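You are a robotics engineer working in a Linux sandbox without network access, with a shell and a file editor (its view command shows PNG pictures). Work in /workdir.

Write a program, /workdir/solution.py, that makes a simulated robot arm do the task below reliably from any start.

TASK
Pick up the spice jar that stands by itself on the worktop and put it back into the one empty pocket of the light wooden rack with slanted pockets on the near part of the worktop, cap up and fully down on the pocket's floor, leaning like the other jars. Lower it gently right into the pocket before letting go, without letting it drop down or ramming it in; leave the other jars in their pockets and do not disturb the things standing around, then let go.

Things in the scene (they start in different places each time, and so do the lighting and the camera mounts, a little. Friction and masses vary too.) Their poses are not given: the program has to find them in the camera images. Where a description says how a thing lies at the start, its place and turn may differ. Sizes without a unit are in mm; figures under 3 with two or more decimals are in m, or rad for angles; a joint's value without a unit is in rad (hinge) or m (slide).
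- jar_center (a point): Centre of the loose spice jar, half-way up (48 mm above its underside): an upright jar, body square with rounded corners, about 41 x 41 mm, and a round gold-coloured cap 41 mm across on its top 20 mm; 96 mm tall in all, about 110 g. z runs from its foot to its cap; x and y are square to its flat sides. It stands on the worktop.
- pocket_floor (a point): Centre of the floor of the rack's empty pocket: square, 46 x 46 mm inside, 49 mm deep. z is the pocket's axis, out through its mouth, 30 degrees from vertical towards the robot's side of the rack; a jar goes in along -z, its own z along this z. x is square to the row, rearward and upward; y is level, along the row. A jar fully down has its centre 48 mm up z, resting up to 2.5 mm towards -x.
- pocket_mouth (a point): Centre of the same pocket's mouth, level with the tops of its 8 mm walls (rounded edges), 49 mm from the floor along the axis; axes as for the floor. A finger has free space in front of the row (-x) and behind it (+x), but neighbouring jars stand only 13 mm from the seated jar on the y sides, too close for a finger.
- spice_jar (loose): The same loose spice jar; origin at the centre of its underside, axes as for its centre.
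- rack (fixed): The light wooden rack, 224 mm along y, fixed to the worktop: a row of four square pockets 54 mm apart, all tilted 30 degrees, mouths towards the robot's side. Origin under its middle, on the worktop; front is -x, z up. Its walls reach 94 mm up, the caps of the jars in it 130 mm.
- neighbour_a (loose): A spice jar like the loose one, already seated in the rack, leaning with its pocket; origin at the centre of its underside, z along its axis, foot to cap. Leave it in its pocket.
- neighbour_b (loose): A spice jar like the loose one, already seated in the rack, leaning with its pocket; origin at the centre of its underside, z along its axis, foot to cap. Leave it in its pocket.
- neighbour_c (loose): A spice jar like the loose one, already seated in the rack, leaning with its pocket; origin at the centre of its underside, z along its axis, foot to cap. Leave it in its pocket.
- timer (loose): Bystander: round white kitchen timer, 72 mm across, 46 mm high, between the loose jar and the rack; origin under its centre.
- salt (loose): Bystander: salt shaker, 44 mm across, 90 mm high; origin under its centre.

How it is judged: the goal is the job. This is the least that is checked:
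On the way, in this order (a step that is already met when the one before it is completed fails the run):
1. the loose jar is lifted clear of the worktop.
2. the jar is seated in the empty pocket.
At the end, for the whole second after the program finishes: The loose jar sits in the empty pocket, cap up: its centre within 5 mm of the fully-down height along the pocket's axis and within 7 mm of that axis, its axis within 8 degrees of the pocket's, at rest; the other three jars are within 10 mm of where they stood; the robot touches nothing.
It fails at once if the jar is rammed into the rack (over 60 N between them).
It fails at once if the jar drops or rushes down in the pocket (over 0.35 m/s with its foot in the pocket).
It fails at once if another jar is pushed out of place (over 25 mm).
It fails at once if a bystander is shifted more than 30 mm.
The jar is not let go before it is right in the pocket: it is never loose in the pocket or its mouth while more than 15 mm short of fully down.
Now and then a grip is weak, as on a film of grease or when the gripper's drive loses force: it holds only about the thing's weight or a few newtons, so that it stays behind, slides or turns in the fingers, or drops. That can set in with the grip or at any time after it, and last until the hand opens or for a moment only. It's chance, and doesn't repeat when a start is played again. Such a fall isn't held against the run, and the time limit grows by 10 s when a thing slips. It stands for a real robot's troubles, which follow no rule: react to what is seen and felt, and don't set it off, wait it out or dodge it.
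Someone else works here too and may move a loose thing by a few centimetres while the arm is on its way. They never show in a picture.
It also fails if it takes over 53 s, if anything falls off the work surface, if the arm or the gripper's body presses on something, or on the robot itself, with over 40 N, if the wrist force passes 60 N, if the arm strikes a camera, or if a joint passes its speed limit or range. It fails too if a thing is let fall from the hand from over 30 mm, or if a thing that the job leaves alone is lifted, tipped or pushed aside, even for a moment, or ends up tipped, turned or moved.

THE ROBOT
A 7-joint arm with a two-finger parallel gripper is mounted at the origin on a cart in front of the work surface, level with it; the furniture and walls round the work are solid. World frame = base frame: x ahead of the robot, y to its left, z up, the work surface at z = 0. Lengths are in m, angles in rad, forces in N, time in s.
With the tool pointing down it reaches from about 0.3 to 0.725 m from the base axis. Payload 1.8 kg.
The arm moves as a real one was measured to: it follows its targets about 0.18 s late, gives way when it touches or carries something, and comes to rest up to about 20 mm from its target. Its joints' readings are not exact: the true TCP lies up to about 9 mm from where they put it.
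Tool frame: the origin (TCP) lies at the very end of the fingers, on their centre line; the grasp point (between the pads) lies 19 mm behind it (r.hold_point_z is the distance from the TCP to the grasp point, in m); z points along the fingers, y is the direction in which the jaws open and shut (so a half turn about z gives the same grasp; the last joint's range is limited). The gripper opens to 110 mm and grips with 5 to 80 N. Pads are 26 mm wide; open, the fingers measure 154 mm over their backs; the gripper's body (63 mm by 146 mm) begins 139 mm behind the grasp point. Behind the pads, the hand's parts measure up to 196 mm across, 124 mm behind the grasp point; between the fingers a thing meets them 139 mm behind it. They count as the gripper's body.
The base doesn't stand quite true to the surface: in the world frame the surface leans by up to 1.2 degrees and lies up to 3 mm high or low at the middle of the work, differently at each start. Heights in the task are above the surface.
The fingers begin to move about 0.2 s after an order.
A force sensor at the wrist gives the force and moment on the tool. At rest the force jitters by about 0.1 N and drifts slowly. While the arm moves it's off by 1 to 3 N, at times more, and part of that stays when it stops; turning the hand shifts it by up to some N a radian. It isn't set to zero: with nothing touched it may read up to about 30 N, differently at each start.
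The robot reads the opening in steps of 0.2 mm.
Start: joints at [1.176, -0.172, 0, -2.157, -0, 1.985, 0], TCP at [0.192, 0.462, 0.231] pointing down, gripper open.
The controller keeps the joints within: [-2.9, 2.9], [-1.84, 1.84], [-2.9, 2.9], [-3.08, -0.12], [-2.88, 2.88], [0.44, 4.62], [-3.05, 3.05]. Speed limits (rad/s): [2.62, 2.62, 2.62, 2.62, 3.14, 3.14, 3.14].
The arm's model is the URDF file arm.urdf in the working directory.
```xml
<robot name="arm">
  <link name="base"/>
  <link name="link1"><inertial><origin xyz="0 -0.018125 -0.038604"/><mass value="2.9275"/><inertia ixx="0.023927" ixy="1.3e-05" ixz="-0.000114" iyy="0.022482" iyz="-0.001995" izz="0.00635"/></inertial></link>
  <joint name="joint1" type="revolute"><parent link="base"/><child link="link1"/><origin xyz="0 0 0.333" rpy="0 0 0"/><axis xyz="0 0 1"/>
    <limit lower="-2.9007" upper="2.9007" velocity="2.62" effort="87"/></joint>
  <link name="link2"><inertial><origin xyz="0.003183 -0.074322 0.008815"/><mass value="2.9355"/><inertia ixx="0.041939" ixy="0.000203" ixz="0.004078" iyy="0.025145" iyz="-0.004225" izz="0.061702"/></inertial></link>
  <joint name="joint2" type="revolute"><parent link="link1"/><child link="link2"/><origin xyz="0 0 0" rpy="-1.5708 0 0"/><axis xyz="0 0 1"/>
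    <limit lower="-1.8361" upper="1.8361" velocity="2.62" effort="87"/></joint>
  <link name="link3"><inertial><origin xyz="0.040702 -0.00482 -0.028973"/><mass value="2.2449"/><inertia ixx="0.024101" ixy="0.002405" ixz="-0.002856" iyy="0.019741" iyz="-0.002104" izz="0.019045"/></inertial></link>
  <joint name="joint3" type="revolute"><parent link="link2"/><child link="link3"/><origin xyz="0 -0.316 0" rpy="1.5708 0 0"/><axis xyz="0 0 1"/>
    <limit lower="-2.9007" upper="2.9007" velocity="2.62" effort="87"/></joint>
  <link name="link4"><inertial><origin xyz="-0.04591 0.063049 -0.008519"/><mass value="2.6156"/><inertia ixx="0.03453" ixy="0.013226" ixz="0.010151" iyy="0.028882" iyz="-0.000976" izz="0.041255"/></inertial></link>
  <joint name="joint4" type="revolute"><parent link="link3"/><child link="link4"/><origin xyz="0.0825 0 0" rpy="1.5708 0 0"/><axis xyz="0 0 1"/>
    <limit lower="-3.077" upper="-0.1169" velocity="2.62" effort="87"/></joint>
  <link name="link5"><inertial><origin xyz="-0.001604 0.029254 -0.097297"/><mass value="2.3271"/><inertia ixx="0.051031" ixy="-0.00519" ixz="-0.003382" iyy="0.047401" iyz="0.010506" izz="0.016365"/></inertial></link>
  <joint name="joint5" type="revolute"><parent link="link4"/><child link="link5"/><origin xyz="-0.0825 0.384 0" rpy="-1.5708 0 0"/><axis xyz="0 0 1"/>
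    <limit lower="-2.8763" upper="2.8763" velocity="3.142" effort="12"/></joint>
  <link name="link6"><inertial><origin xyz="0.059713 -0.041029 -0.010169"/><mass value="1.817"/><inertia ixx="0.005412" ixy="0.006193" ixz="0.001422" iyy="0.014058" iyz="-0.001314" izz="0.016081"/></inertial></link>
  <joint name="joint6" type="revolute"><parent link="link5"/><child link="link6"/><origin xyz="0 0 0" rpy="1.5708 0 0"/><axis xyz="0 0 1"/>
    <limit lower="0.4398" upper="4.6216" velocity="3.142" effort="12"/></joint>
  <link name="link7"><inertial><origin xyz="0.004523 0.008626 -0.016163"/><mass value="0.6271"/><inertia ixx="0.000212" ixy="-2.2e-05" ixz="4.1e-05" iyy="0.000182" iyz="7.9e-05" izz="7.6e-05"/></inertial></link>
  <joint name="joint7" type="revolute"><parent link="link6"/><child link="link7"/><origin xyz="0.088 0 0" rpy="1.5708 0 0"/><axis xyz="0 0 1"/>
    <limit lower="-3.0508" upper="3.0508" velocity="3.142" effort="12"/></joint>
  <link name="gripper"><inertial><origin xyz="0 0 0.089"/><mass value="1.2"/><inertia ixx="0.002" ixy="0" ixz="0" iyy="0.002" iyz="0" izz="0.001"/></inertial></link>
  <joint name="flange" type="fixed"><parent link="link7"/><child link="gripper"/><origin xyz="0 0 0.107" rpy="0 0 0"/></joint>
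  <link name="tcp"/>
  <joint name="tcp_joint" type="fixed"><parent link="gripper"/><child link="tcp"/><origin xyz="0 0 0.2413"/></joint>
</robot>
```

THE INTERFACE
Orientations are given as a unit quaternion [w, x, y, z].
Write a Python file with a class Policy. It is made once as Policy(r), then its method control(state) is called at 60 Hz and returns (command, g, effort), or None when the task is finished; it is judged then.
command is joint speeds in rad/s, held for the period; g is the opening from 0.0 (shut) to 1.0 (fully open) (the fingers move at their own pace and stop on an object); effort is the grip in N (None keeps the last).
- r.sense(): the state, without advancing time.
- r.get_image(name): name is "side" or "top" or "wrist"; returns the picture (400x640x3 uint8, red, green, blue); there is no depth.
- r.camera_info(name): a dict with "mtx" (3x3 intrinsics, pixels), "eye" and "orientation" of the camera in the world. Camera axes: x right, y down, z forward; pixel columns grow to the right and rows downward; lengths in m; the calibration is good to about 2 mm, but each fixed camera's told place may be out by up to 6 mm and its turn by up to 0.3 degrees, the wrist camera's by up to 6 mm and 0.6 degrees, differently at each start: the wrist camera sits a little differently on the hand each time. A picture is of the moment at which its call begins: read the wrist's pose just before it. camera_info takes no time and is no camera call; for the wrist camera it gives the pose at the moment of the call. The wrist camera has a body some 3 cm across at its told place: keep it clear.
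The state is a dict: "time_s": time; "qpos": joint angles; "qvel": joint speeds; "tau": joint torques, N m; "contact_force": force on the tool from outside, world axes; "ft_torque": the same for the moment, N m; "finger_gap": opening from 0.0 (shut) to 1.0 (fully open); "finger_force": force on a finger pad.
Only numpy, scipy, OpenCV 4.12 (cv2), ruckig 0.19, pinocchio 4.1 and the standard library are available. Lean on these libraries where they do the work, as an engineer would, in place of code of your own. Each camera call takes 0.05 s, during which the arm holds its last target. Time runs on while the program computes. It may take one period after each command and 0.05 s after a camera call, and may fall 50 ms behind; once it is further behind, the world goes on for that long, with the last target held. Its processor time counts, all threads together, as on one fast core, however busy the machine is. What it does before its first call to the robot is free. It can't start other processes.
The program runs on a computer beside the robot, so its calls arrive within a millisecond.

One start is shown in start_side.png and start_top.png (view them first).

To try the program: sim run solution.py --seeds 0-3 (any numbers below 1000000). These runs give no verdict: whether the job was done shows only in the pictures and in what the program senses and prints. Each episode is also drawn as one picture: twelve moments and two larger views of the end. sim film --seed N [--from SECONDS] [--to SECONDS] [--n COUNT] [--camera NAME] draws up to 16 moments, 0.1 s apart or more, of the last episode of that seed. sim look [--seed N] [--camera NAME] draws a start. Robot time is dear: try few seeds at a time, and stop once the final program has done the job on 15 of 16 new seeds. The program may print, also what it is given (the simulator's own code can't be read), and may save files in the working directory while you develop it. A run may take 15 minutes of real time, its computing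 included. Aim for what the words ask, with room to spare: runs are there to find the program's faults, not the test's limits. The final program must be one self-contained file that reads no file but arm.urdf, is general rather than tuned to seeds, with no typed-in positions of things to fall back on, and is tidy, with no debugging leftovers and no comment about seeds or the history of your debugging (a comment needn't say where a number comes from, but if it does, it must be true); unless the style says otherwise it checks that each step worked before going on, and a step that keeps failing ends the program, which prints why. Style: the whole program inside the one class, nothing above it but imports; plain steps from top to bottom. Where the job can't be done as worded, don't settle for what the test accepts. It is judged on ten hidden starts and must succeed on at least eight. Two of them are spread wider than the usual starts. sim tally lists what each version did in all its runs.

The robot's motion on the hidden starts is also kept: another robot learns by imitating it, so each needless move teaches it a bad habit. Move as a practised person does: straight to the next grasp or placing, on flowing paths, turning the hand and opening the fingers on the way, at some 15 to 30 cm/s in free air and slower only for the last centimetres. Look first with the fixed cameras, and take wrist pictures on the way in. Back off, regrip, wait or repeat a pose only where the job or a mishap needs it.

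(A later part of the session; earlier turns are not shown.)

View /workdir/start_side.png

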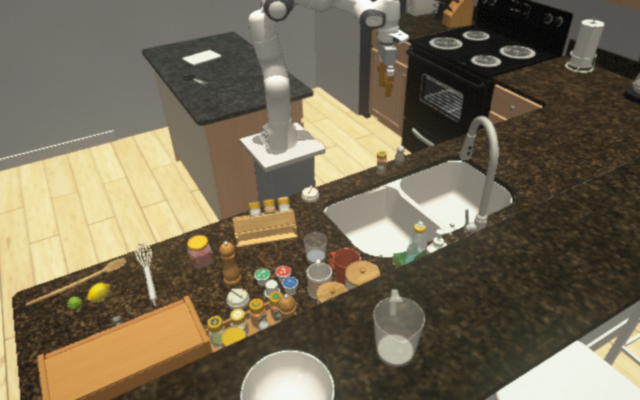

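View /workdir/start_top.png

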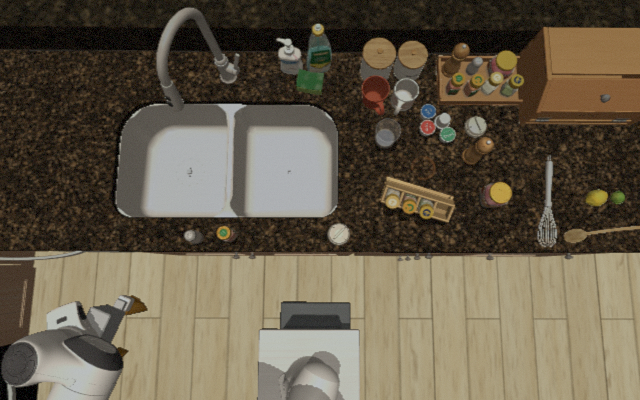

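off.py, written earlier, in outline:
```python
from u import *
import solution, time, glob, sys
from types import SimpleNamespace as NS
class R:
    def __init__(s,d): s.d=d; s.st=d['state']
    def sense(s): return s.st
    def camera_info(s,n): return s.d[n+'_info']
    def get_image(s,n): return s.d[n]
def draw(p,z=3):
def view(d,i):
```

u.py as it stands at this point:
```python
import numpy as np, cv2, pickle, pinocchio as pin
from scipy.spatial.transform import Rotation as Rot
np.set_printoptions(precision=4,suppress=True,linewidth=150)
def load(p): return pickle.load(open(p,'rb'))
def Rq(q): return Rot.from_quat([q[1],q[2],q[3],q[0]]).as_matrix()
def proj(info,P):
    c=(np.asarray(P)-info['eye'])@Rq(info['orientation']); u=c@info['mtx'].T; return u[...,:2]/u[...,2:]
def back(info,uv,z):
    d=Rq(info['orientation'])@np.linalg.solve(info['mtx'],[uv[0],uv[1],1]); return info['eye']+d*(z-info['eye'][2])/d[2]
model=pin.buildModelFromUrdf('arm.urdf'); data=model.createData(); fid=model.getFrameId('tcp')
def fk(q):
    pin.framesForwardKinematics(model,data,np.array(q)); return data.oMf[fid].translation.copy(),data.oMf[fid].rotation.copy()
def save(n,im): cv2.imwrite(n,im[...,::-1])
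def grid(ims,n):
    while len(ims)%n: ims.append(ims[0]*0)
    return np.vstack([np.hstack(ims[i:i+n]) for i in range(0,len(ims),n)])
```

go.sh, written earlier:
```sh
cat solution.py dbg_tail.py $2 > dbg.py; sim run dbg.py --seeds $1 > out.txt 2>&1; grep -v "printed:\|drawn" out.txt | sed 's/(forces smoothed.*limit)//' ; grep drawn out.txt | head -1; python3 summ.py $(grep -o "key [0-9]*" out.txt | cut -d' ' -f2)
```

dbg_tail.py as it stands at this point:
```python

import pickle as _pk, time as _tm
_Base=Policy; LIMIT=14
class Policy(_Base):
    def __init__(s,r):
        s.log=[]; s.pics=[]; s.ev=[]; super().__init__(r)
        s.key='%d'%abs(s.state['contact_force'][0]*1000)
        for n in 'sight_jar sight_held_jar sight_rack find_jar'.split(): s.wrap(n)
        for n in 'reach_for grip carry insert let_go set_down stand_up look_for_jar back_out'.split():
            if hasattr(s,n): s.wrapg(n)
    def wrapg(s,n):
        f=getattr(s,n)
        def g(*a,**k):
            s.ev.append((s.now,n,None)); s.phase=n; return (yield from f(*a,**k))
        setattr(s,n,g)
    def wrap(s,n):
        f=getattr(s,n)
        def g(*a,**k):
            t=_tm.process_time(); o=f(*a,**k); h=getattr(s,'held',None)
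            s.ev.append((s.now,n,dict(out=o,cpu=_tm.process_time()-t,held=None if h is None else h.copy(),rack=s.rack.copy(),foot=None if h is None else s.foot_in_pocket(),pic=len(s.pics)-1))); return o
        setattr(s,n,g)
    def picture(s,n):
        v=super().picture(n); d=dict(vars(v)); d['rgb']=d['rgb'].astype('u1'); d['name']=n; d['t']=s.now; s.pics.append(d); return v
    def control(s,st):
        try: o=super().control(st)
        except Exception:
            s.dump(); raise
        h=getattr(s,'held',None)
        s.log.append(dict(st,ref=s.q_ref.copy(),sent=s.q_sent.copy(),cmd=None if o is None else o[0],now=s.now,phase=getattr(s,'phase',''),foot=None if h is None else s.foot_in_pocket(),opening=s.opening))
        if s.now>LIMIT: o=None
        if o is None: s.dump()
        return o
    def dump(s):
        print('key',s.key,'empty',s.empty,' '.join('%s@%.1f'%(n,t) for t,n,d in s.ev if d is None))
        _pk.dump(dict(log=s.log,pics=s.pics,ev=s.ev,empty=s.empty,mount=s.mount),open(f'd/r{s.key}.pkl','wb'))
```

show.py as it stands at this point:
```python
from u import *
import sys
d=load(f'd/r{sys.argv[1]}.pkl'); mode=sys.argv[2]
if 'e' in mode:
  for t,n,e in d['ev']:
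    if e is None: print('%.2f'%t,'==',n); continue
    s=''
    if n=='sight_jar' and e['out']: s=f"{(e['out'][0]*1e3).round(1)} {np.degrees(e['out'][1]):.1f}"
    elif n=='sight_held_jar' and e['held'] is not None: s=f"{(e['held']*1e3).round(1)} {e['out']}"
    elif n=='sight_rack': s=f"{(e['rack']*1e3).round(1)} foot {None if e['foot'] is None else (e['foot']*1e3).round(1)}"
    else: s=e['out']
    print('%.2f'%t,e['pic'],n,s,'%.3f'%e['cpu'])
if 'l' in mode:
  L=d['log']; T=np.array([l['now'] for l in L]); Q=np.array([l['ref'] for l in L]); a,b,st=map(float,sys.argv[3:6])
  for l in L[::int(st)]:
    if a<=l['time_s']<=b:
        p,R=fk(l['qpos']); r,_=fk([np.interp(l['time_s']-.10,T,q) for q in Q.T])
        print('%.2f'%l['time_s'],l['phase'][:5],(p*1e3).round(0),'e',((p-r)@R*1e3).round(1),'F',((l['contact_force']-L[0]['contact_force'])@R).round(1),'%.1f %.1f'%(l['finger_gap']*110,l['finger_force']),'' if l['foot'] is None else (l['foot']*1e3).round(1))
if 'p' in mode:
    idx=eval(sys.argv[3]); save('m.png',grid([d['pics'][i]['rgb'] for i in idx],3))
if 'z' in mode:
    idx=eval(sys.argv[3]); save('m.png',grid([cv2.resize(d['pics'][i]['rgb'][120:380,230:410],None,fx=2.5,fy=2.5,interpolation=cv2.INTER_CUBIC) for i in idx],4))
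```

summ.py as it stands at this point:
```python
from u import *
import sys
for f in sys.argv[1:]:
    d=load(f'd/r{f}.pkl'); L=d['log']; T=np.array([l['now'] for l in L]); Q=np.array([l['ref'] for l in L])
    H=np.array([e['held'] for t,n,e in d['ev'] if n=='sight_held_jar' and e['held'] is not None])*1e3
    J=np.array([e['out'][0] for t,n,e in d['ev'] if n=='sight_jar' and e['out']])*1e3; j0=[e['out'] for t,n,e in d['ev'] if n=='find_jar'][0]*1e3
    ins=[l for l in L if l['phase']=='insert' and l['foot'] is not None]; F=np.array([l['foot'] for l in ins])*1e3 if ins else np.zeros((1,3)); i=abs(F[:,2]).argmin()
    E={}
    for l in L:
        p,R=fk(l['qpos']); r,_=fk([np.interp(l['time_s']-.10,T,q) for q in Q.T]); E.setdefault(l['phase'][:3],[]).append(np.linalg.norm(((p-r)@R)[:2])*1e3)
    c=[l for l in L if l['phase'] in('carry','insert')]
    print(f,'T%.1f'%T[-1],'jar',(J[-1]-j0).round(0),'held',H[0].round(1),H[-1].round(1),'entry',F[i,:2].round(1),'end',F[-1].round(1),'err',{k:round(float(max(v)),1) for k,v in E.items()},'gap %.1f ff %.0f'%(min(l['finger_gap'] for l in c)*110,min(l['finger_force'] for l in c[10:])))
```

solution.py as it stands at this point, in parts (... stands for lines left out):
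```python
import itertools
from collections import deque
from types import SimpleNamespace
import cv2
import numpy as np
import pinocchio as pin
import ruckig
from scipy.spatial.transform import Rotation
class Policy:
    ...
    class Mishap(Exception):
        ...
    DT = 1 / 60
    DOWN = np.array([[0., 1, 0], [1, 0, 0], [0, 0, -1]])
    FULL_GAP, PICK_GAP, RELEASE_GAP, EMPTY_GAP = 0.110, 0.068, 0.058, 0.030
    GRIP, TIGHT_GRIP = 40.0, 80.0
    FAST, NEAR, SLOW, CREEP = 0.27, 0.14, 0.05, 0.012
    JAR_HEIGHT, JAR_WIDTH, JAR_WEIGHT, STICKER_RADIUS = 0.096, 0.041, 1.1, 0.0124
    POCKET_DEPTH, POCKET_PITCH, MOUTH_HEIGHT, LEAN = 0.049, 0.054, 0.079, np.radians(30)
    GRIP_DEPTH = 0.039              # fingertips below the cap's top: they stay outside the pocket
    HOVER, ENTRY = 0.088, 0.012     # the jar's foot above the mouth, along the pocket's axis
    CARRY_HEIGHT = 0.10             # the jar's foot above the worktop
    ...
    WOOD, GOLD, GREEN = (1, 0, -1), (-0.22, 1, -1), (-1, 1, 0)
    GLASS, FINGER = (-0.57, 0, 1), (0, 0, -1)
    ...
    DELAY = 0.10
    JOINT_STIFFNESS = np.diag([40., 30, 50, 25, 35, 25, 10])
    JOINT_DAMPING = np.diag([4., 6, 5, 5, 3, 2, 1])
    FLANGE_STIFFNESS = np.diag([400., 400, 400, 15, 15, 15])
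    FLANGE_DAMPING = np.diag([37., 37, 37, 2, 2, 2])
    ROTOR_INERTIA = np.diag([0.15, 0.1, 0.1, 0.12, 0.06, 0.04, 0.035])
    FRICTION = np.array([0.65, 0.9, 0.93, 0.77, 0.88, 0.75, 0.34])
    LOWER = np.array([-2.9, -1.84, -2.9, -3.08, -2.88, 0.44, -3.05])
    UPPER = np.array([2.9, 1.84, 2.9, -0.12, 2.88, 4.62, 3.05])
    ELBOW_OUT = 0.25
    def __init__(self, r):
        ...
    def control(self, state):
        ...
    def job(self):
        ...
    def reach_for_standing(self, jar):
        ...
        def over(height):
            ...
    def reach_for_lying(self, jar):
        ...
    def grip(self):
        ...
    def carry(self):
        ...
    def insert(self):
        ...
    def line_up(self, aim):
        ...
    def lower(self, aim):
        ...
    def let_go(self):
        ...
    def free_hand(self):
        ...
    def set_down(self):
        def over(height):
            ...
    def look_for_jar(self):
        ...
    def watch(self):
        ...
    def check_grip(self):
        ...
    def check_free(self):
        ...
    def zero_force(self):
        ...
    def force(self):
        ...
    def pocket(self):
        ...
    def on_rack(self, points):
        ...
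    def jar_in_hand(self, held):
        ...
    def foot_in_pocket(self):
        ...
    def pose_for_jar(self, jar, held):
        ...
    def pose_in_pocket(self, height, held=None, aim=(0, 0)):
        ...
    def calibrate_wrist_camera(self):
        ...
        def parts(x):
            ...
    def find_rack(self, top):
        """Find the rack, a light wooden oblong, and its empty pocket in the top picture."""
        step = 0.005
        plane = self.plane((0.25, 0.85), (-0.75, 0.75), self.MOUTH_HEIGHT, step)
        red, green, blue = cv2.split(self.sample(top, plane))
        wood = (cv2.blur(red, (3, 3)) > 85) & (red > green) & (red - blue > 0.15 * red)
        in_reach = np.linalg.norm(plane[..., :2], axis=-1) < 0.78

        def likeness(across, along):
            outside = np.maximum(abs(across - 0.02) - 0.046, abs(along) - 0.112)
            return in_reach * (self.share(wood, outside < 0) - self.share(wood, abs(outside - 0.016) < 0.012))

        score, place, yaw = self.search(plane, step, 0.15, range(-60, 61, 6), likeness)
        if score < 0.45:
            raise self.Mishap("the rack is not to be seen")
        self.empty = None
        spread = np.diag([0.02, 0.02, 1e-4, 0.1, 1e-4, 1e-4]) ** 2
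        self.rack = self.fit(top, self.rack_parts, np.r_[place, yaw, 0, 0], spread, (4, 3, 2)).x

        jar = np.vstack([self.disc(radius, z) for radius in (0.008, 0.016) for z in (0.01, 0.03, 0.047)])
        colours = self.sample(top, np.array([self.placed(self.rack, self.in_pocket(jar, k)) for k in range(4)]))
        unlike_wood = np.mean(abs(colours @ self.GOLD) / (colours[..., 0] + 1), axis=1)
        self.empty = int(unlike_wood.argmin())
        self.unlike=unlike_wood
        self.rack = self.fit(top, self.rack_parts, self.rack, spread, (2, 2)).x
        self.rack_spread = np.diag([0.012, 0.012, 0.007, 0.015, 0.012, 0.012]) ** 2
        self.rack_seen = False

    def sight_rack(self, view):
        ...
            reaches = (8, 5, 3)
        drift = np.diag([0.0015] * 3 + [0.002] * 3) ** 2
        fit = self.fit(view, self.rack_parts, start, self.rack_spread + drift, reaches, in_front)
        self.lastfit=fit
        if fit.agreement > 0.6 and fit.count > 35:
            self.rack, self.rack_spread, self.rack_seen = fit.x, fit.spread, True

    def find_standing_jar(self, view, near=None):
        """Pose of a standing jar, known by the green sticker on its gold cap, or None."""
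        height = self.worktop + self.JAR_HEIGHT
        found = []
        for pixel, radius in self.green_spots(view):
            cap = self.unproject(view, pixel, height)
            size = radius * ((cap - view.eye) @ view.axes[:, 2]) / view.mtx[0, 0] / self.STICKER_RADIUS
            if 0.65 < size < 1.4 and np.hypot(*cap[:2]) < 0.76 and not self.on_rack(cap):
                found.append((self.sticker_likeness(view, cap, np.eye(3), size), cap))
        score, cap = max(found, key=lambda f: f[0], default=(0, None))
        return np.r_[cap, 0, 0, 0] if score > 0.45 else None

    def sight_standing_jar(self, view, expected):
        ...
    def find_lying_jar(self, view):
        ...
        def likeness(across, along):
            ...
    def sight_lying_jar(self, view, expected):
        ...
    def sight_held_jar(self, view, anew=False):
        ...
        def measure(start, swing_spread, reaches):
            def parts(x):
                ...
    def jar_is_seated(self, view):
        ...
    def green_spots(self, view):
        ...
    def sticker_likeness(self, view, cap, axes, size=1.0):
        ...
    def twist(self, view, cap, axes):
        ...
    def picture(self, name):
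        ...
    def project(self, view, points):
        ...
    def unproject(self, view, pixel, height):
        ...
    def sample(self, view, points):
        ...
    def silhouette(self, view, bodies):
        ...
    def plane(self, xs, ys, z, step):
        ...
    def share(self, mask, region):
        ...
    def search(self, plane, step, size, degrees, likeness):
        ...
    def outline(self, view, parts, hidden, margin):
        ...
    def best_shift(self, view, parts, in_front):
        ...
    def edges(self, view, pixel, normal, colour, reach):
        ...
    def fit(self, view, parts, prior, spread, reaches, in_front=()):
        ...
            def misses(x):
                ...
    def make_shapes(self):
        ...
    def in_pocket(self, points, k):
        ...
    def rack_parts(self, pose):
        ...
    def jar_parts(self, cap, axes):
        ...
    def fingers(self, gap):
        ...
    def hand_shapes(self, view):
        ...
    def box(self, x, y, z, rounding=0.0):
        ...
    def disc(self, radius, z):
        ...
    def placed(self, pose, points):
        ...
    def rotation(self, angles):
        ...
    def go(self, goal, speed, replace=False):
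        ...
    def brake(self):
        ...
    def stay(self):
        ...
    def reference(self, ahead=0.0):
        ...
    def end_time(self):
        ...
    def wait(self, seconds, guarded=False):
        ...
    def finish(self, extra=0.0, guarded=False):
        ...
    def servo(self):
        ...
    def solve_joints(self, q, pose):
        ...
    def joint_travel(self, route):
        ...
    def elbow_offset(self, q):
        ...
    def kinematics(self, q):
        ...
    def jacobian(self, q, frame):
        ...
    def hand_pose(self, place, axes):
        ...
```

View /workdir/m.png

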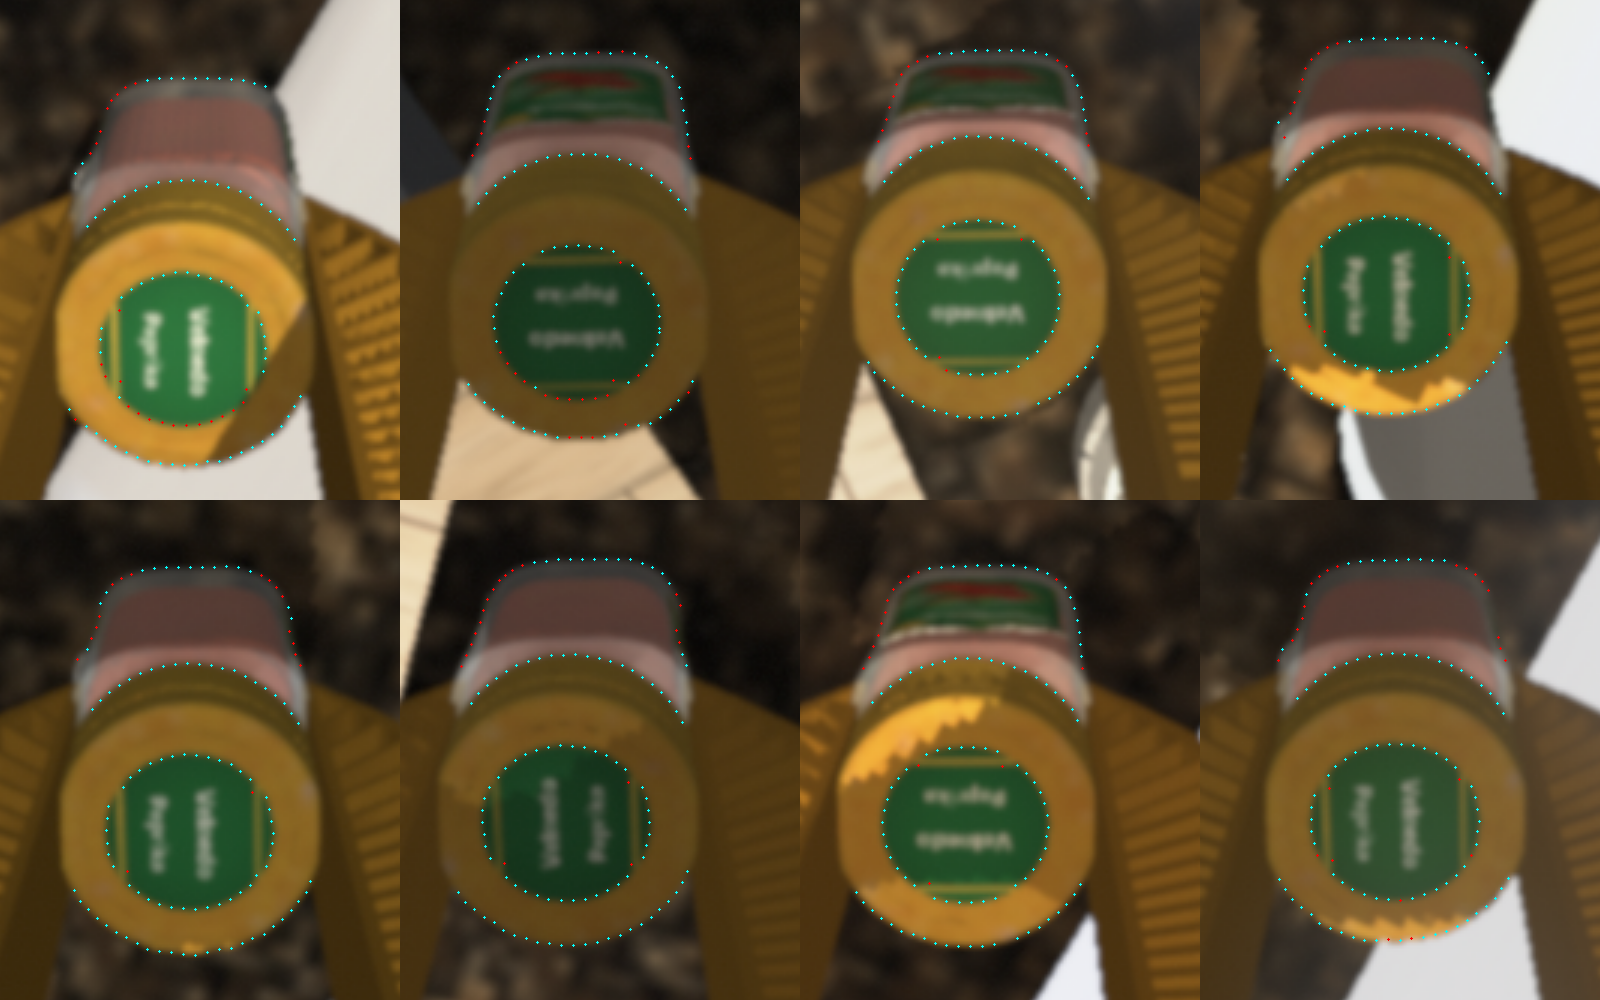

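```bash
cd /workdir; python3 - <<'E'
s=open('solution.py').read()
s=s.replace('''        unlike_wood = np.mean(abs(colours @ self.GOLD) / (colours[..., 0] + 1), axis=1)
        self.empty = int(unlike_wood.argmin())
        self.unlike=unlike_wood''','''        variety = np.std(colours @ self.GOLD / (colours[..., 0] + 1), axis=1)
        self.empty = int(variety.argmin())
        self.unlike=variety''').replace("def find_standing_jar(self, view, near=None)","def find_standing_jar(self, view)")
open('solution.py','w').write(s)
E
OMP_NUM_THREADS=1 python3 off.py | head -12 | cut -c1-100
sed -i "s/'sight_jar sight_held_jar sight_rack find_jar'/'sight_standing_jar sight_held_jar sight_rack find_standing_jar find_lying_jar sight_lying_jar jar_is_seated'/; s/'reach_for grip carry insert let_go set_down stand_up look_for_jar back_out'/'reach_for_standing reach_for_lying grip carry insert let_go set_down free_hand look_for_jar'/; s/LIMIT=14/LIMIT=45/; s/pic=len(s.pics)-1/pic=len(s.pics)-1,ag=getattr(s,'lastfit',None) and round(s.lastfit.agreement,2),score=getattr(s,'score',0)/" dbg_tail.py
sed -i "s/if n=='sight_jar' and e\['out'\]: s=.*/if n.endswith('ing_jar') and e['out'] is not None: s=f\"{(e['out'][:3]*1e3).round(1)} {np.degrees(e['out'][3]):.1f} {e['score']:.2f}\"/; s/n,s,'%.3f'%e\['cpu'\]/n,s,'%.3f'%e['cpu'],e['ag']/" show.py
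sed -i "s/J=np.array(\[e\['out'\]\[0\] for t,n,e in d\['ev'\] if n=='sight_jar' and e\['out'\]\])/J=np.array([e['out'][:3] for t,n,e in d['ev'] if n=='sight_standing_jar' and e['out'] is not None])/; s/if n=='find_jar'\]\[0\]/if n=='find_standing_jar'][0][:3]/; s/H\[0\].round(1),H\[-1\].round(1)/H[0,:4].round(1),H[-1,:4].round(1)/" summ.py
bash go.sh 4,10-16
```

```text
0 [ 3.9 -0.8  2.4] [ 0.602  -0.2441  0.079  -0.451 ] 0 [0.01 0.18 0.09 0.05] [0.4474 0.1141] [ 0.608
1 [0.7 0.6 3.6] [ 0.5274 -0.3749  0.079  -0.2193] 1 [0.11 0.01 0.16 0.08] [0.4397 0.0729] None 0.33 
2 [3.2 4.1 1.9] [ 0.5902 -0.233   0.079  -0.0655] 2 [0.06 0.15 0.02 0.09] [0.4615 0.0982] None 0.28 
3 [ 4.7 -0.5  0.7] [ 0.521  -0.2226  0.079  -0.4128] 0 [0.02 0.07 0.18 0.09] [0.4963 0.1631] None 0.
4 [-3.3 -0.7 -0.4] [ 0.482  -0.3524  0.079  -0.3439] 3 [0.17 0.1  0.06 0.02] [0.4896 0.0393] None 0.
5 [-0.5  0.2 -2.1] [ 0.5423 -0.2124  0.079  -0.4193] 2 [0.11 0.06 0.01 0.14] [ 0.445  -0.0238] None 
6 [ 1.7 -1.5  3.1] [ 0.6028 -0.2795  0.079  -0.3023] 0 [0.02 0.04 0.1  0.17] [0.453  0.0935] None 0.
7 [1.4 1.6 2.7] [ 0.488  -0.3731  0.079  -0.3568] 1 [0.08 0.08 0.2  0.1 ] [0.4377 0.0978] None 0.3 [
8 [2.3 2.2 2.5] [ 0.5321 -0.2913  0.079  -0.1397] 1 [0.1  0.01 0.13 0.06] [0.4422 0.1535] None 0.29 
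9 [ 0.6 -1.9  2.5] [ 0.4517 -0.3808  0.079  -0.1454] 0 [0.03 0.11 0.08 0.17] [0.5033 0.2007] None 0.
10 [ 3.7  4.1 -0.7] [ 0.5454 -0.3248  0.079  -0.396 ] 1 [0.08 0.01 0.15 0.05] [0.4603 0.2401] None 0
11 [ 5.2 -1.6 -0.3] [ 0.4989 -0.3378  0.079  -0.4411] 2 [0.21 0.09 0.01 0.06] [0.4601 0.2077] [ 0.6 
seed 4: ran (12.43 s, 0.08 s of it while the program computed)
  peaks : {'wrist_N': 4.06, 'joint_speed': 0.5}
    At 4.0 s: the jar slides out of the fingers as it is lifted.
    At 4.2 s: the jar has slipped from the fingers.
    The jar is in its pocket.
    key 15492 empty 2 reach_for_standing@0.1 grip@3.3 carry@3.6 free_hand@4.0 set_down@4.0 look_for_jar@4.7 reach_for_standing@4.7 grip@5.8 carry@6.2 insert@8.1 let_go@9.8
seed 10: ran (11.07 s, 0.1 s of it while the program computed)
  peaks : {'wrist_N': 5.67, 'joint_speed': 0.33}
    The jar is in its pocket.
    key 4420 empty 1 reach_for_standing@0.1 grip@2.8 carry@3.1 insert@6.5 let_go@8.5
seed 11: ran (10.82 s, 0.12 s of it while the program computed)
  peaks : {'wrist_N': 6.76, 'joint_speed': 0.28}
    The jar is in its pocket.
    key 10312 empty 2 reach_for_standing@0.1 grip@2.7 carry@3.1 insert@6.2 let_go@8.2
seed 12: ran (10.85 s, 0.13 s of it while the program computed)
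  peaks : {'wrist_N': 5.4, 'joint_speed': 0.37}
    The jar is in its pocket.
    key 5371 empty 3 reach_for_standing@0.1 grip@3.0 carry@3.4 insert@6.4 let_go@8.2
seed 13: ran (11.05 s, 0.12 s of it while the program computed)
  peaks : {'wrist_N': 3.55, 'joint_speed': 0.45}; upsets: ['spice_jar was moved 32 mm at 1.4 s']
    The jar is in its pocket.
    key 3294 empty 0 reach_for_standing@0.1 grip@3.1 carry@3.5 insert@6.7 let_go@8.4
seed 14: ran (10.28 s, 0.08 s of it while the program computed)
  peaks : {'wrist_N': 3.02, 'joint_speed': 0.26}
    The jar is in its pocket.
    key 8518 empty 1 reach_for_standing@0.1 grip@2.7 carry@3.1 insert@5.9 let_go@7.7
seed 15: ran (10.97 s, 0.07 s of it while the program computed)
  peaks : {'wrist_N': 4.22, 'joint_speed': 0.28}
    The jar is in its pocket.
    key 3034 empty 1 reach_for_standing@0.1 grip@2.7 carry@3.1 insert@6.6 let_go@8.4
seed 16: ran (10.09 s, 0.06 s of it while the program computed)
  peaks : {'wrist_N': 7.32, 'joint_speed': 0.43}; upsets: ['spice_jar was moved 20 mm at 1.9 s']
    The jar is in its pocket.
    key 7553 empty 3 reach_for_standing@0.1 grip@3.3 carry@3.6 insert@5.7 let_go@7.5
8 run
seed 4 drawn, picture: /workdir/pics/film_32_4.png
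15492 T11.1 jar [13. -7.  4.] held [  1.9  -0.5 -38.8  -8.4] [  1.8  -0.5 -37.7  -8.4] entry [-0.5 -0.4] end [ -1.    1.  -49.4] err {'rea': 4.6, 'gri': 1.1, 'car': 7.0, 'set': 6.3, 'ins': 2.1, 'let': 4.6} gap 38.1 ff 3
4420 T9.8 jar [ 5. -6.  6.] held [  0.5  -0.1 -38.5   9.3] [  0.1  -0.3 -37.    9.3] entry [-1.   0.1] end [  0.3   0.5 -51. ] err {'rea': 5.0, 'gri': 0.9, 'car': 3.1, 'ins': 1.5, 'let': 2.4} gap 38.6 ff 40
10312 T9.5 jar [17.  1. -3.] held [  0.3  -0.5 -37.4  -0.2] [ -0.2  -0.5 -35.5  -0.3] entry [0.2 0.4] end [  0.2   0.2 -50.7] err {'rea': 4.7, 'gri': 0.5, 'car': 3.8, 'ins': 1.7, 'let': 1.8} gap 38.6 ff 40
5371 T9.6 jar [ 7. -5. -1.] held [  1.8  -0.4 -38.8 -15.6] [  2.3  -0.3 -40.6 -16.1] entry [0.1 0.1] end [  0.4   0.4 -49.9] err {'rea': 6.1, 'gri': 1.2, 'car': 4.8, 'ins': 1.1, 'let': 2.0} gap 38.8 ff 40
3294 T9.8 jar [-16. -32.   4.] held [  0.9  -0.4 -38.9   9.9] [  1.3  -0.3 -40.3   9.6] entry [-0.4  0.4] end [  0.7   1.1 -48.8] err {'rea': 5.5, 'gri': 1.5, 'car': 3.5, 'ins': 2.1, 'let': 2.2} gap 38.8 ff 40
8518 T9.0 jar [10. -9.  0.] held [  0.2  -0.2 -37.3   0.4] [  0.1  -0.2 -36.8  -0. ] entry [-0.5  0.4] end [  0.6   0.6 -49.6] err {'rea': 4.7, 'gri': 1.9, 'car': 3.5, 'ins': 1.3, 'let': 2.2} gap 38.8 ff 40
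3034 T9.7 jar [ 8. -6.  3.] held [  1.6  -0.3 -39.5  13.3] [  1.6  -0.4 -39.3  13.2] entry [-0.2  0.3] end [  0.6   0.9 -49.5] err {'rea': 4.7, 'gri': 0.4, 'car': 3.3, 'ins': 1.7, 'let': 2.2} gap 38.6 ff 40
7553 T8.8 jar [29. -5.  5.] held [  1.6  -0.4 -39.6 -13.9] [  1.5  -0.4 -39.1 -14.5] entry [-0.6  1.2] end [ -0.4   1.  -49.5] err {'rea': 5.6, 'gri': 3.8, 'car': 5.2, 'ins': 2.3, 'let': 3.9} gap 38.8 ff 40
```

```bash
cd /workdir; python3 - <<'E'
s=open('solution.py').read()
i=s.index("        jar = np.vstack([self.disc(radius, z) for radius in (0.008"); j=s.index("        self.rack = self.fit(top, self.rack_parts, self.rack, spread, (2, 2))")
s=s[:i]+'''        def tints(points):
            pockets = [self.placed(self.rack, self.in_pocket(points, k)) for k in range(4)]
            colours = self.sample(top, np.array(pockets))
            return colours @ self.GOLD, colours[..., 0]

        rear_wall = np.median(np.divide(*tints(self.disc(0.012, 0)[:, ::-1] + (0.033, 0, -0.02))))
        tint, red = tints(np.vstack([self.disc(radius, z) for radius in (0.008, 0.016) for z in (0.01, 0.03, 0.047)]))
        self.empty = int(np.mean(abs(tint - rear_wall * red), axis=1).argmin())
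        self.unlike=np.mean(abs(tint - rear_wall * red), axis=1)
'''+s[j:]
open('solution.py','w').write(s)
E
OMP_NUM_THREADS=1 python3 off.py | head -12 | cut -c1-100; python3 - <<'E'
from off import *
for f in glob.glob('d/r*.pkl'):
    d=load(f); p=new(); p.find_rack(view(d,1)); print(p.empty==d['empty'],np.sort(p.unlike).round(1)[:2],end=' ')
E
cat > drop.py <<'E'
_Dbg=Policy
class Policy(_Dbg):
    def control(s,st):
        o=super().control(st)
        if o is None: return o
        if not hasattr(s,'tdrop') and s.phase=='carry':
            p=s.reference(.12)[0]; m=s.pocket()[0]
            if COND(p,m,s): s.tdrop=s.now; print('forced drop',round(s.now,2),p[:3].round(3))
        if hasattr(s,'tdrop') and s.now<s.tdrop+DUR: return o[0],.45,o[2]
        return o
DUR=.3
COND=lambda p,m,s: p[1]<-.16
E
bash go.sh 10,11,15,3 drop.py
```

```text
0 [ 3.9 -0.8  2.4] [ 0.602  -0.2441  0.079  -0.451 ] 0 [ 0.9  24.38 15.14 33.41] [0.4474 0.1141] [ 0
1 [0.7 0.6 3.6] [ 0.5274 -0.3749  0.079  -0.2193] 1 [15.43  1.21 22.19 29.22] [0.4397 0.0729] None 0
2 [3.2 4.1 1.9] [ 0.5902 -0.233   0.079  -0.0655] 2 [23.88 18.68  1.03 13.6 ] [0.4615 0.0982] None 0
3 [ 4.7 -0.5  0.7] [ 0.521  -0.2226  0.079  -0.4128] 0 [ 1.43 28.19 23.07 16.45] [0.4963 0.1631] Non
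4 [-3.3 -0.7 -0.4] [ 0.482  -0.3524  0.079  -0.3439] 3 [24.17 17.67 30.87  1.36] [0.4896 0.0393] Non
5 [-0.5  0.2 -2.1] [ 0.5423 -0.2124  0.079  -0.4193] 2 [19.96 33.64  1.42 25.25] [ 0.445  -0.0238] N
6 [ 1.7 -1.5  3.1] [ 0.6028 -0.2795  0.079  -0.3023] 0 [ 1.23 30.03 15.91 21.44] [0.453  0.0935] Non
7 [1.4 1.6 2.7] [ 0.488  -0.3731  0.079  -0.3568] 1 [27.01  1.21 22.3  15.66] [0.4377 0.0978] None 0
8 [2.3 2.2 2.5] [ 0.5321 -0.2913  0.079  -0.1397] 1 [17.42  1.22 22.54 32.98] [0.4422 0.1535] None 0
9 [ 0.6 -1.9  2.5] [ 0.4517 -0.3808  0.079  -0.1454] 0 [ 1.18 17.78 31.99 25.07] [0.5033 0.2007] Non
10 [ 3.7  4.1 -0.7] [ 0.5454 -0.3248  0.079  -0.396 ] 1 [13.95  0.99 20.73 26.65] [0.4603 0.2401] No
11 [ 5.2 -1.6 -0.3] [ 0.4989 -0.3378  0.079  -0.4411] 2 [23.38 14.57  1.07 28.87] [0.4601 0.2077] [ 
True [ 1.2 15.4] True [ 1.  13.6] True [ 1.1 17. ] True [ 1.2 17.9] True [ 1.6 16.4] True [ 1.3 16.3] True [ 1.3 15.8] True [ 1.  16.1] True [ 1.1 16. ] True [ 0.9 15.2] True [ 1.1 13.6] True [ 1.5 19.8] True [ 0.9 15. ] True [ 1.1 17.8] True [ 1.1 15. ] True [ 1.3 18.1] True [ 1.2 15.9] seed 10: ran (13.61 s, 0.72 s of it while the program computed)
  peaks : {'wrist_N': 4.54, 'joint_speed': 0.69}
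    forced drop 5.14 [ 0.467 -0.164  0.193]
    At 5.7 s: the jar has slipped from the fingers.
    Giving up: the jar is neither in its pocket nor free on the worktop.
    key 4420 empty 1 reach_for_standing@0.1 grip@2.8 carry@3.2 free_hand@5.7 look_for_jar@6.2
seed 11: ran (20.49 s, 1.86 s of it while the program computed)
  peaks : {'wrist_N': 4.56, 'joint_speed': 0.68}
    forced drop 5.05 [ 0.451 -0.174  0.195]
    At 5.7 s: the jar has slipped from the fingers.
    At 12.0 s: the fallen jar is out of the arm's reach.
    At 15.4 s: the fallen jar is out of the arm's reach.
    Giving up: the jar is neither in its pocket nor free on the worktop.
    key 10312 empty 2 reach_for_standing@0.1 grip@2.8 carry@3.1 free_hand@5.7 look_for_jar@6.1 reach_for_lying@12.0 free_hand@12.0 look_for_jar@12.5 reach_for_lying@15.4 free_hand@15.4 look_for_jar@15.9
seed 15: ran (13.96 s, 0.69 s of it while the program computed)
  peaks : {'wrist_N': 3.52, 'joint_speed': 0.27}
    forced drop 4.87 [ 0.421 -0.161  0.187]
    At 5.3 s: the jar is no longer well between the fingers.
    At 8.0 s: the jar has slipped from the fingers.
    Giving up: the jar is neither in its pocket nor free on the worktop.
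    key 3034 empty 1 reach_for_standing@0.1 grip@2.7 carry@3.1 free_hand@5.3 set_down@5.3 look_for_jar@8.4
seed 3: ran (14.2 s, 0.75 s of it while the program computed)
  peaks : {'wrist_N': 4.07, 'joint_speed': 0.43}; upsets: ['spice_jar was moved 25 mm at 1.3 s']
    forced drop 4.95 [ 0.442 -0.162  0.184]
    At 5.4 s: the jar is no longer well between the fingers.
    At 7.7 s: the jar has slipped from the fingers.
    Giving up: the jar is neither in its pocket nor free on the worktop.
    key 6227 empty 1 reach_for_standing@0.1 grip@3.1 carry@3.5 free_hand@5.4 set_down@5.4 look_for_jar@8.2
4 run
seed 3 drawn, picture: /workdir/pics/film_36_3.png
4420 T12.1 jar [ 5. -6.  7.] held [  0.4  -0.1 -38.3   8.9] [  0.4  -0.1 -38.3   9. ] entry [0. 0.] end [0. 0. 0.] err {'rea': 4.6, 'gri': 0.9, 'car': 3.1, 'fre': 4.6, 'loo': 54.5} gap 38.6 ff 0
10312 T18.8 jar [17.  1. -3.] held [  0.3  -0.5 -37.4  -0.3] [ -1.3  -2.6 -26.4  12.1] entry [0. 0.] end [0. 0. 0.] err {'rea': 4.7, 'gri': 0.5, 'car': 4.2, 'fre': 6.4, 'loo': 38.6} gap 38.6 ff 0
3034 T12.4 jar [ 8. -6.  2.] held [  1.6  -0.3 -39.6  12.2] [  1.5  -0.3 -39.4  12.3] entry [0. 0.] end [0. 0. 0.] err {'rea': 4.8, 'gri': 0.7, 'car': 2.6, 'set': 3.8, 'loo': 8.5} gap 38.8 ff 0
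6227 T12.7 jar [-5. 24. -1.] held [  0.3  -0.  -35.8  20.2] [  0.4  -0.1 -36.4  20.3] entry [0. 0.] end [0. 0. 0.] err {'rea': 4.9, 'gri': 0.7, 'car': 3.1, 'set': 4.3, 'loo': 10.3} gap 38.6 ff 0
```

```bash
cd /workdir; python3 - <<'E'
from u import *
o=[]
for f in '4420 10312 3034 6227'.split():
    d=load(f'd/r{f}.pkl'); ids=[e['pic'] for t,n,e in d['ev'] if n=='find_lying_jar'][:3]
    print(f,[(round(t,1),e['pic'],round(float(e['score']),2),e['out']) for t,n,e in d['ev'] if n=='find_lying_jar'])
    o+=[d['pics'][i]['rgb'] for i in ids]
save('m.png',grid(o,3))
E
```

View /workdir/m.png

```text
4420 [(7.1, 17, 0.09, None), (8.2, 18, 0.13, None), (12.1, 19, 0.34, None)]
10312 [(7.2, 16, 0.09, None), (8.3, 17, 0.02, None), (12.0, 18, 0.41, array([ 0.6   , -0.6   ,  0.0172, -2.3038,  0.    , -1.5708])), (13.4, 20, 0.0, None), (14.4, 21, 0.0, None), (15.4, 22, 0.41, array([ 0.6   , -0.6   ,  0.0172, -2.3038,  0.    , -1.5708])), (16.8, 24, 0.0, None), (17.8, 25, 0.0, None), (18.8, 26, 0.39, None)]
3034 [(9.3, 15, 0.0, None), (10.3, 16, 0.0, None), (12.4, 17, 0.27, None)]
6227 [(9.1, 14, 0.05, None), (10.3, 15, 0.04, None), (12.7, 16, 0.33, None)]
```

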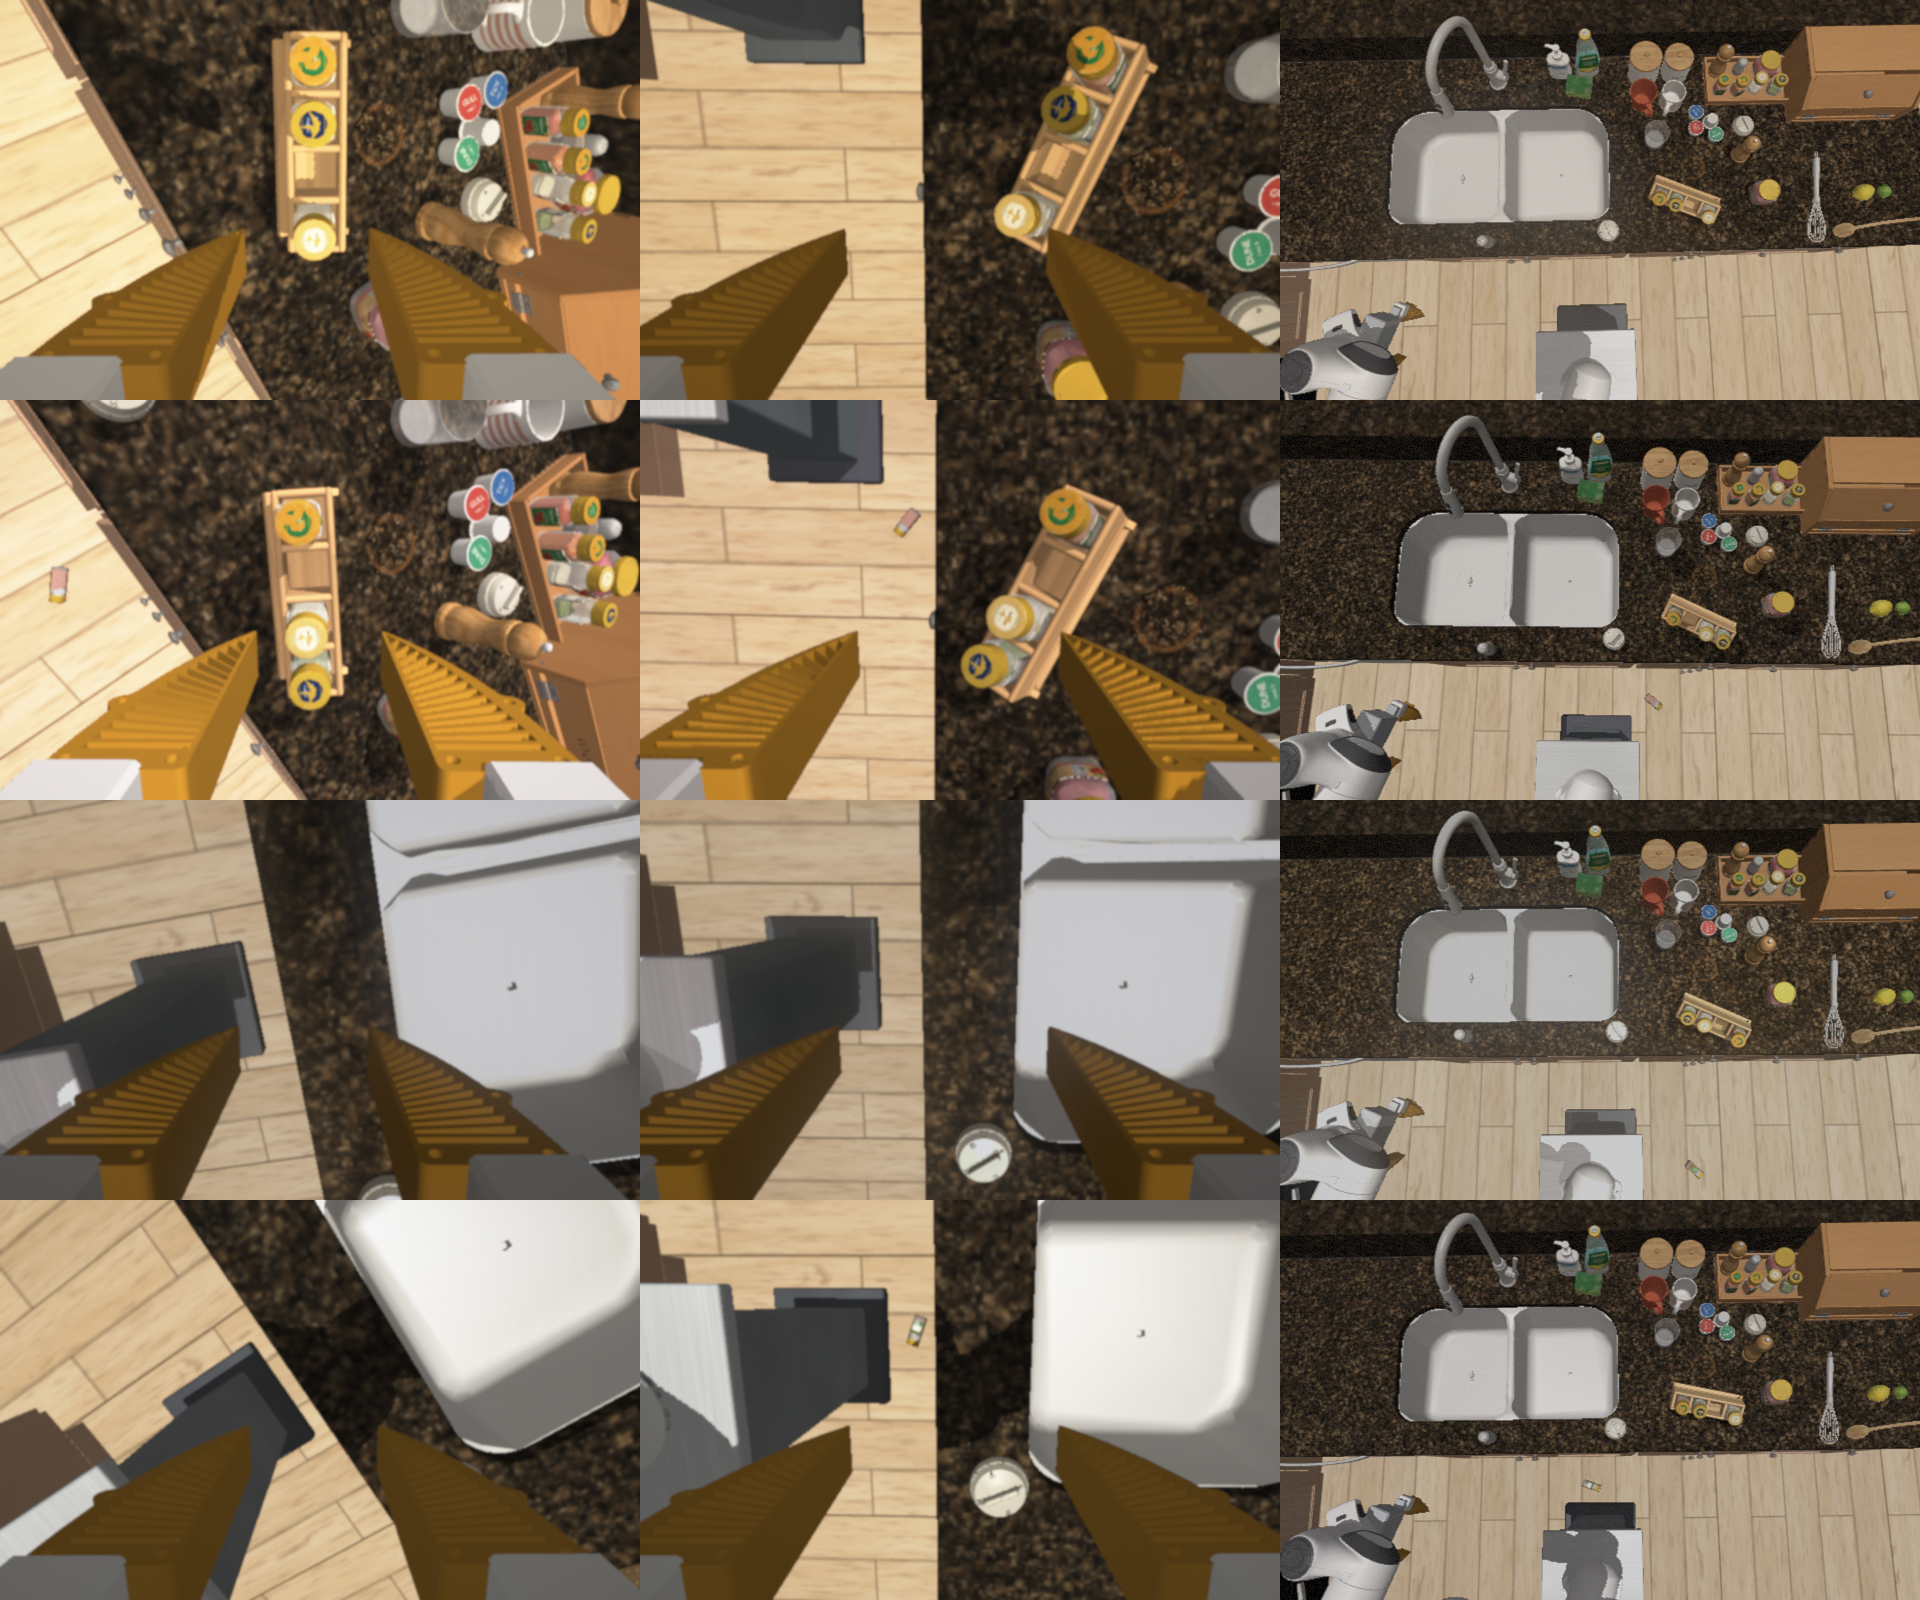

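```bash
cd /workdir; python3 - <<'E'
from u import *
d=load('d/r4420.pkl');L=d['log'];T=np.array([l['now'] for l in L]); Q=np.array([l['ref'] for l in L])
for l in L[::8]:
    if l['time_s']>6.5:
        p,R=fk(l['qpos']); r,_=fk([np.interp(l['time_s']-.10,T,q) for q in Q.T]); print('%.2f'%l['time_s'],p.round(3),((p-r)*1e3).round(0),l['qpos'].round(2),None if l['cmd'] is None else abs(l['cmd']).max().round(2))
E
```

```text
6.53 [ 0.465 -0.332  0.213] [1. 2. 1.] [ 0.61 -0.97 -1.22 -2.5  -1.22  2.34 -1.05] 0.38
6.66 [ 0.458 -0.327  0.226] [ 2.  2. -1.] [ 0.58 -1.   -1.17 -2.51 -1.19  2.29 -1.06] 0.41
6.79 [ 0.45  -0.324  0.241] [ 2.  2. -2.] [ 0.55 -1.03 -1.12 -2.52 -1.16  2.25 -1.08] 0.19
6.92 [ 0.441 -0.322  0.256] [ 1.  1. -2.] [ 0.52 -1.06 -1.07 -2.52 -1.12  2.21 -1.1 ] 0.09
7.32 [ 0.435 -0.322  0.268] [-0.  1.  0.] [ 0.5  -1.07 -1.03 -2.52 -1.1   2.19 -1.11] 2.0
7.45 [ 0.427 -0.319  0.258] [ -8.   8. -10.] [ 0.51 -1.07 -1.04 -2.51 -1.07  2.15 -1.14] 2.0
7.58 [ 0.406 -0.306  0.227] [-29.  32. -44.] [ 0.62 -1.01 -1.1  -2.39 -0.93  1.97 -1.33] 2.0
7.72 [ 0.413 -0.31   0.225] [-22.  41. -49.] [ 0.83 -0.93 -1.2  -2.18 -0.84  1.8  -1.53] 0.66
7.85 [ 0.432 -0.34   0.251] [ -3.  23. -27.] [ 1.02 -0.86 -1.3  -1.94 -0.81  1.67 -1.65] 0.13
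7.98 [ 0.438 -0.371  0.284] [ 4. -2.  5.] [ 1.1  -0.82 -1.35 -1.76 -0.79  1.58 -1.74] 0.94
8.12 [ 0.435 -0.377  0.293] [-0. -7. 13.] [ 1.12 -0.8  -1.36 -1.72 -0.78  1.55 -1.76] 0.45
8.50 [ 0.437 -0.365  0.276] [ 4. -1. -4.] [ 1.14 -0.8  -1.38 -1.75 -0.78  1.56 -1.74] 1.34
8.63 [ 0.436 -0.352  0.278] [ 7. -4. -1.] [ 1.11 -0.81 -1.34 -1.79 -0.78  1.57 -1.71] 0.71
8.77 [ 0.423 -0.313  0.279] [4. 3. 2.] [ 1.02 -0.82 -1.24 -1.91 -0.75  1.58 -1.63] 0.63
8.90 [ 0.41  -0.276  0.276] [1. 6. 2.] [ 0.94 -0.83 -1.14 -2.02 -0.73  1.59 -1.55] 0.58
9.03 [ 0.399 -0.242  0.272] [ 0.  5. -1.] [ 0.89 -0.85 -1.07 -2.12 -0.72  1.6  -1.47] 0.58
9.17 [ 0.389 -0.209  0.268] [ 0.  3. -2.] [ 0.86 -0.86 -1.   -2.2  -0.7   1.61 -1.39] 0.59
9.30 [ 0.379 -0.176  0.267] [ 0.  2. -2.] [ 0.83 -0.89 -0.93 -2.27 -0.68  1.61 -1.32] 0.59
9.43 [ 0.369 -0.142  0.266] [ 0.  1. -0.] [ 0.81 -0.91 -0.86 -2.33 -0.65  1.62 -1.24] 0.6
9.57 [ 0.359 -0.108  0.264] [1. 1. 0.] [ 0.8  -0.93 -0.8  -2.39 -0.61  1.63 -1.16] 0.65
9.70 [ 0.349 -0.074  0.262] [ 0.  1. -0.] [ 0.8  -0.94 -0.74 -2.45 -0.58  1.64 -1.08] 0.61
9.83 [ 0.339 -0.04   0.26 ] [ 0. -0. -1.] [ 0.81 -0.95 -0.68 -2.49 -0.54  1.66 -1.  ] 0.56
9.97 [ 0.329 -0.006  0.257] [ 0. -0. -0.] [ 0.82 -0.95 -0.62 -2.53 -0.5   1.67 -0.91] 0.61
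10.10 [0.319 0.028 0.255] [ 1. -1. -0.] [ 0.85 -0.93 -0.56 -2.56 -0.45  1.69 -0.83] 0.6
10.23 [0.31  0.063 0.253] [ 2. -1. -0.] [ 0.88 -0.91 -0.51 -2.58 -0.4   1.72 -0.75] 0.59
10.37 [0.3   0.098 0.251] [ 2. -0. -1.] [ 0.91 -0.88 -0.46 -2.59 -0.36  1.74 -0.67] 0.56
10.50 [0.29  0.132 0.249] [ 2. -0. -0.] [ 0.95 -0.84 -0.4  -2.59 -0.31  1.77 -0.59] 0.54
10.63 [0.279 0.166 0.247] [ 1. -0. -1.] [ 0.99 -0.8  -0.36 -2.58 -0.26  1.81 -0.52] 0.52
10.77 [0.269 0.201 0.246] [ 1. -1.  0.] [ 1.03 -0.75 -0.31 -2.57 -0.22  1.84 -0.45] 0.53
10.90 [0.259 0.235 0.244] [ 1. -0.  1.] [ 1.06 -0.69 -0.27 -2.54 -0.18  1.87 -0.38] 0.56
11.03 [0.249 0.27  0.243] [ 1. -0.  1.] [ 1.1  -0.62 -0.23 -2.51 -0.14  1.9  -0.31] 0.59
11.17 [0.239 0.305 0.24 ] [ 1. -0.  1.] [ 1.13 -0.54 -0.19 -2.46 -0.11  1.93 -0.25] 0.61
11.30 [0.229 0.339 0.238] [ 1. -0.  1.] [ 1.15 -0.46 -0.16 -2.41 -0.08  1.95 -0.19] 0.62
11.43 [0.218 0.374 0.236] [ 1. -0.  1.] [ 1.18 -0.38 -0.12 -2.35 -0.05  1.97 -0.13] 0.47
11.57 [0.208 0.408 0.234] [ 1. -0.  1.] [ 1.2  -0.3  -0.09 -2.28 -0.03  1.98 -0.08] 0.21
11.70 [0.199 0.437 0.232] [ 1. -2.  1.] [ 1.22 -0.23 -0.07 -2.22 -0.02  1.98 -0.03] 0.07
11.83 [0.193 0.453 0.231] [-0. -4.  1.] [ 1.23 -0.19 -0.05 -2.18 -0.01  1.98 -0.  ] 0.1
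11.97 [0.191 0.459 0.229] [-1. -3. -0.] [ 1.23 -0.17 -0.05 -2.16 -0.01  1.98  0.01] 0.08
```

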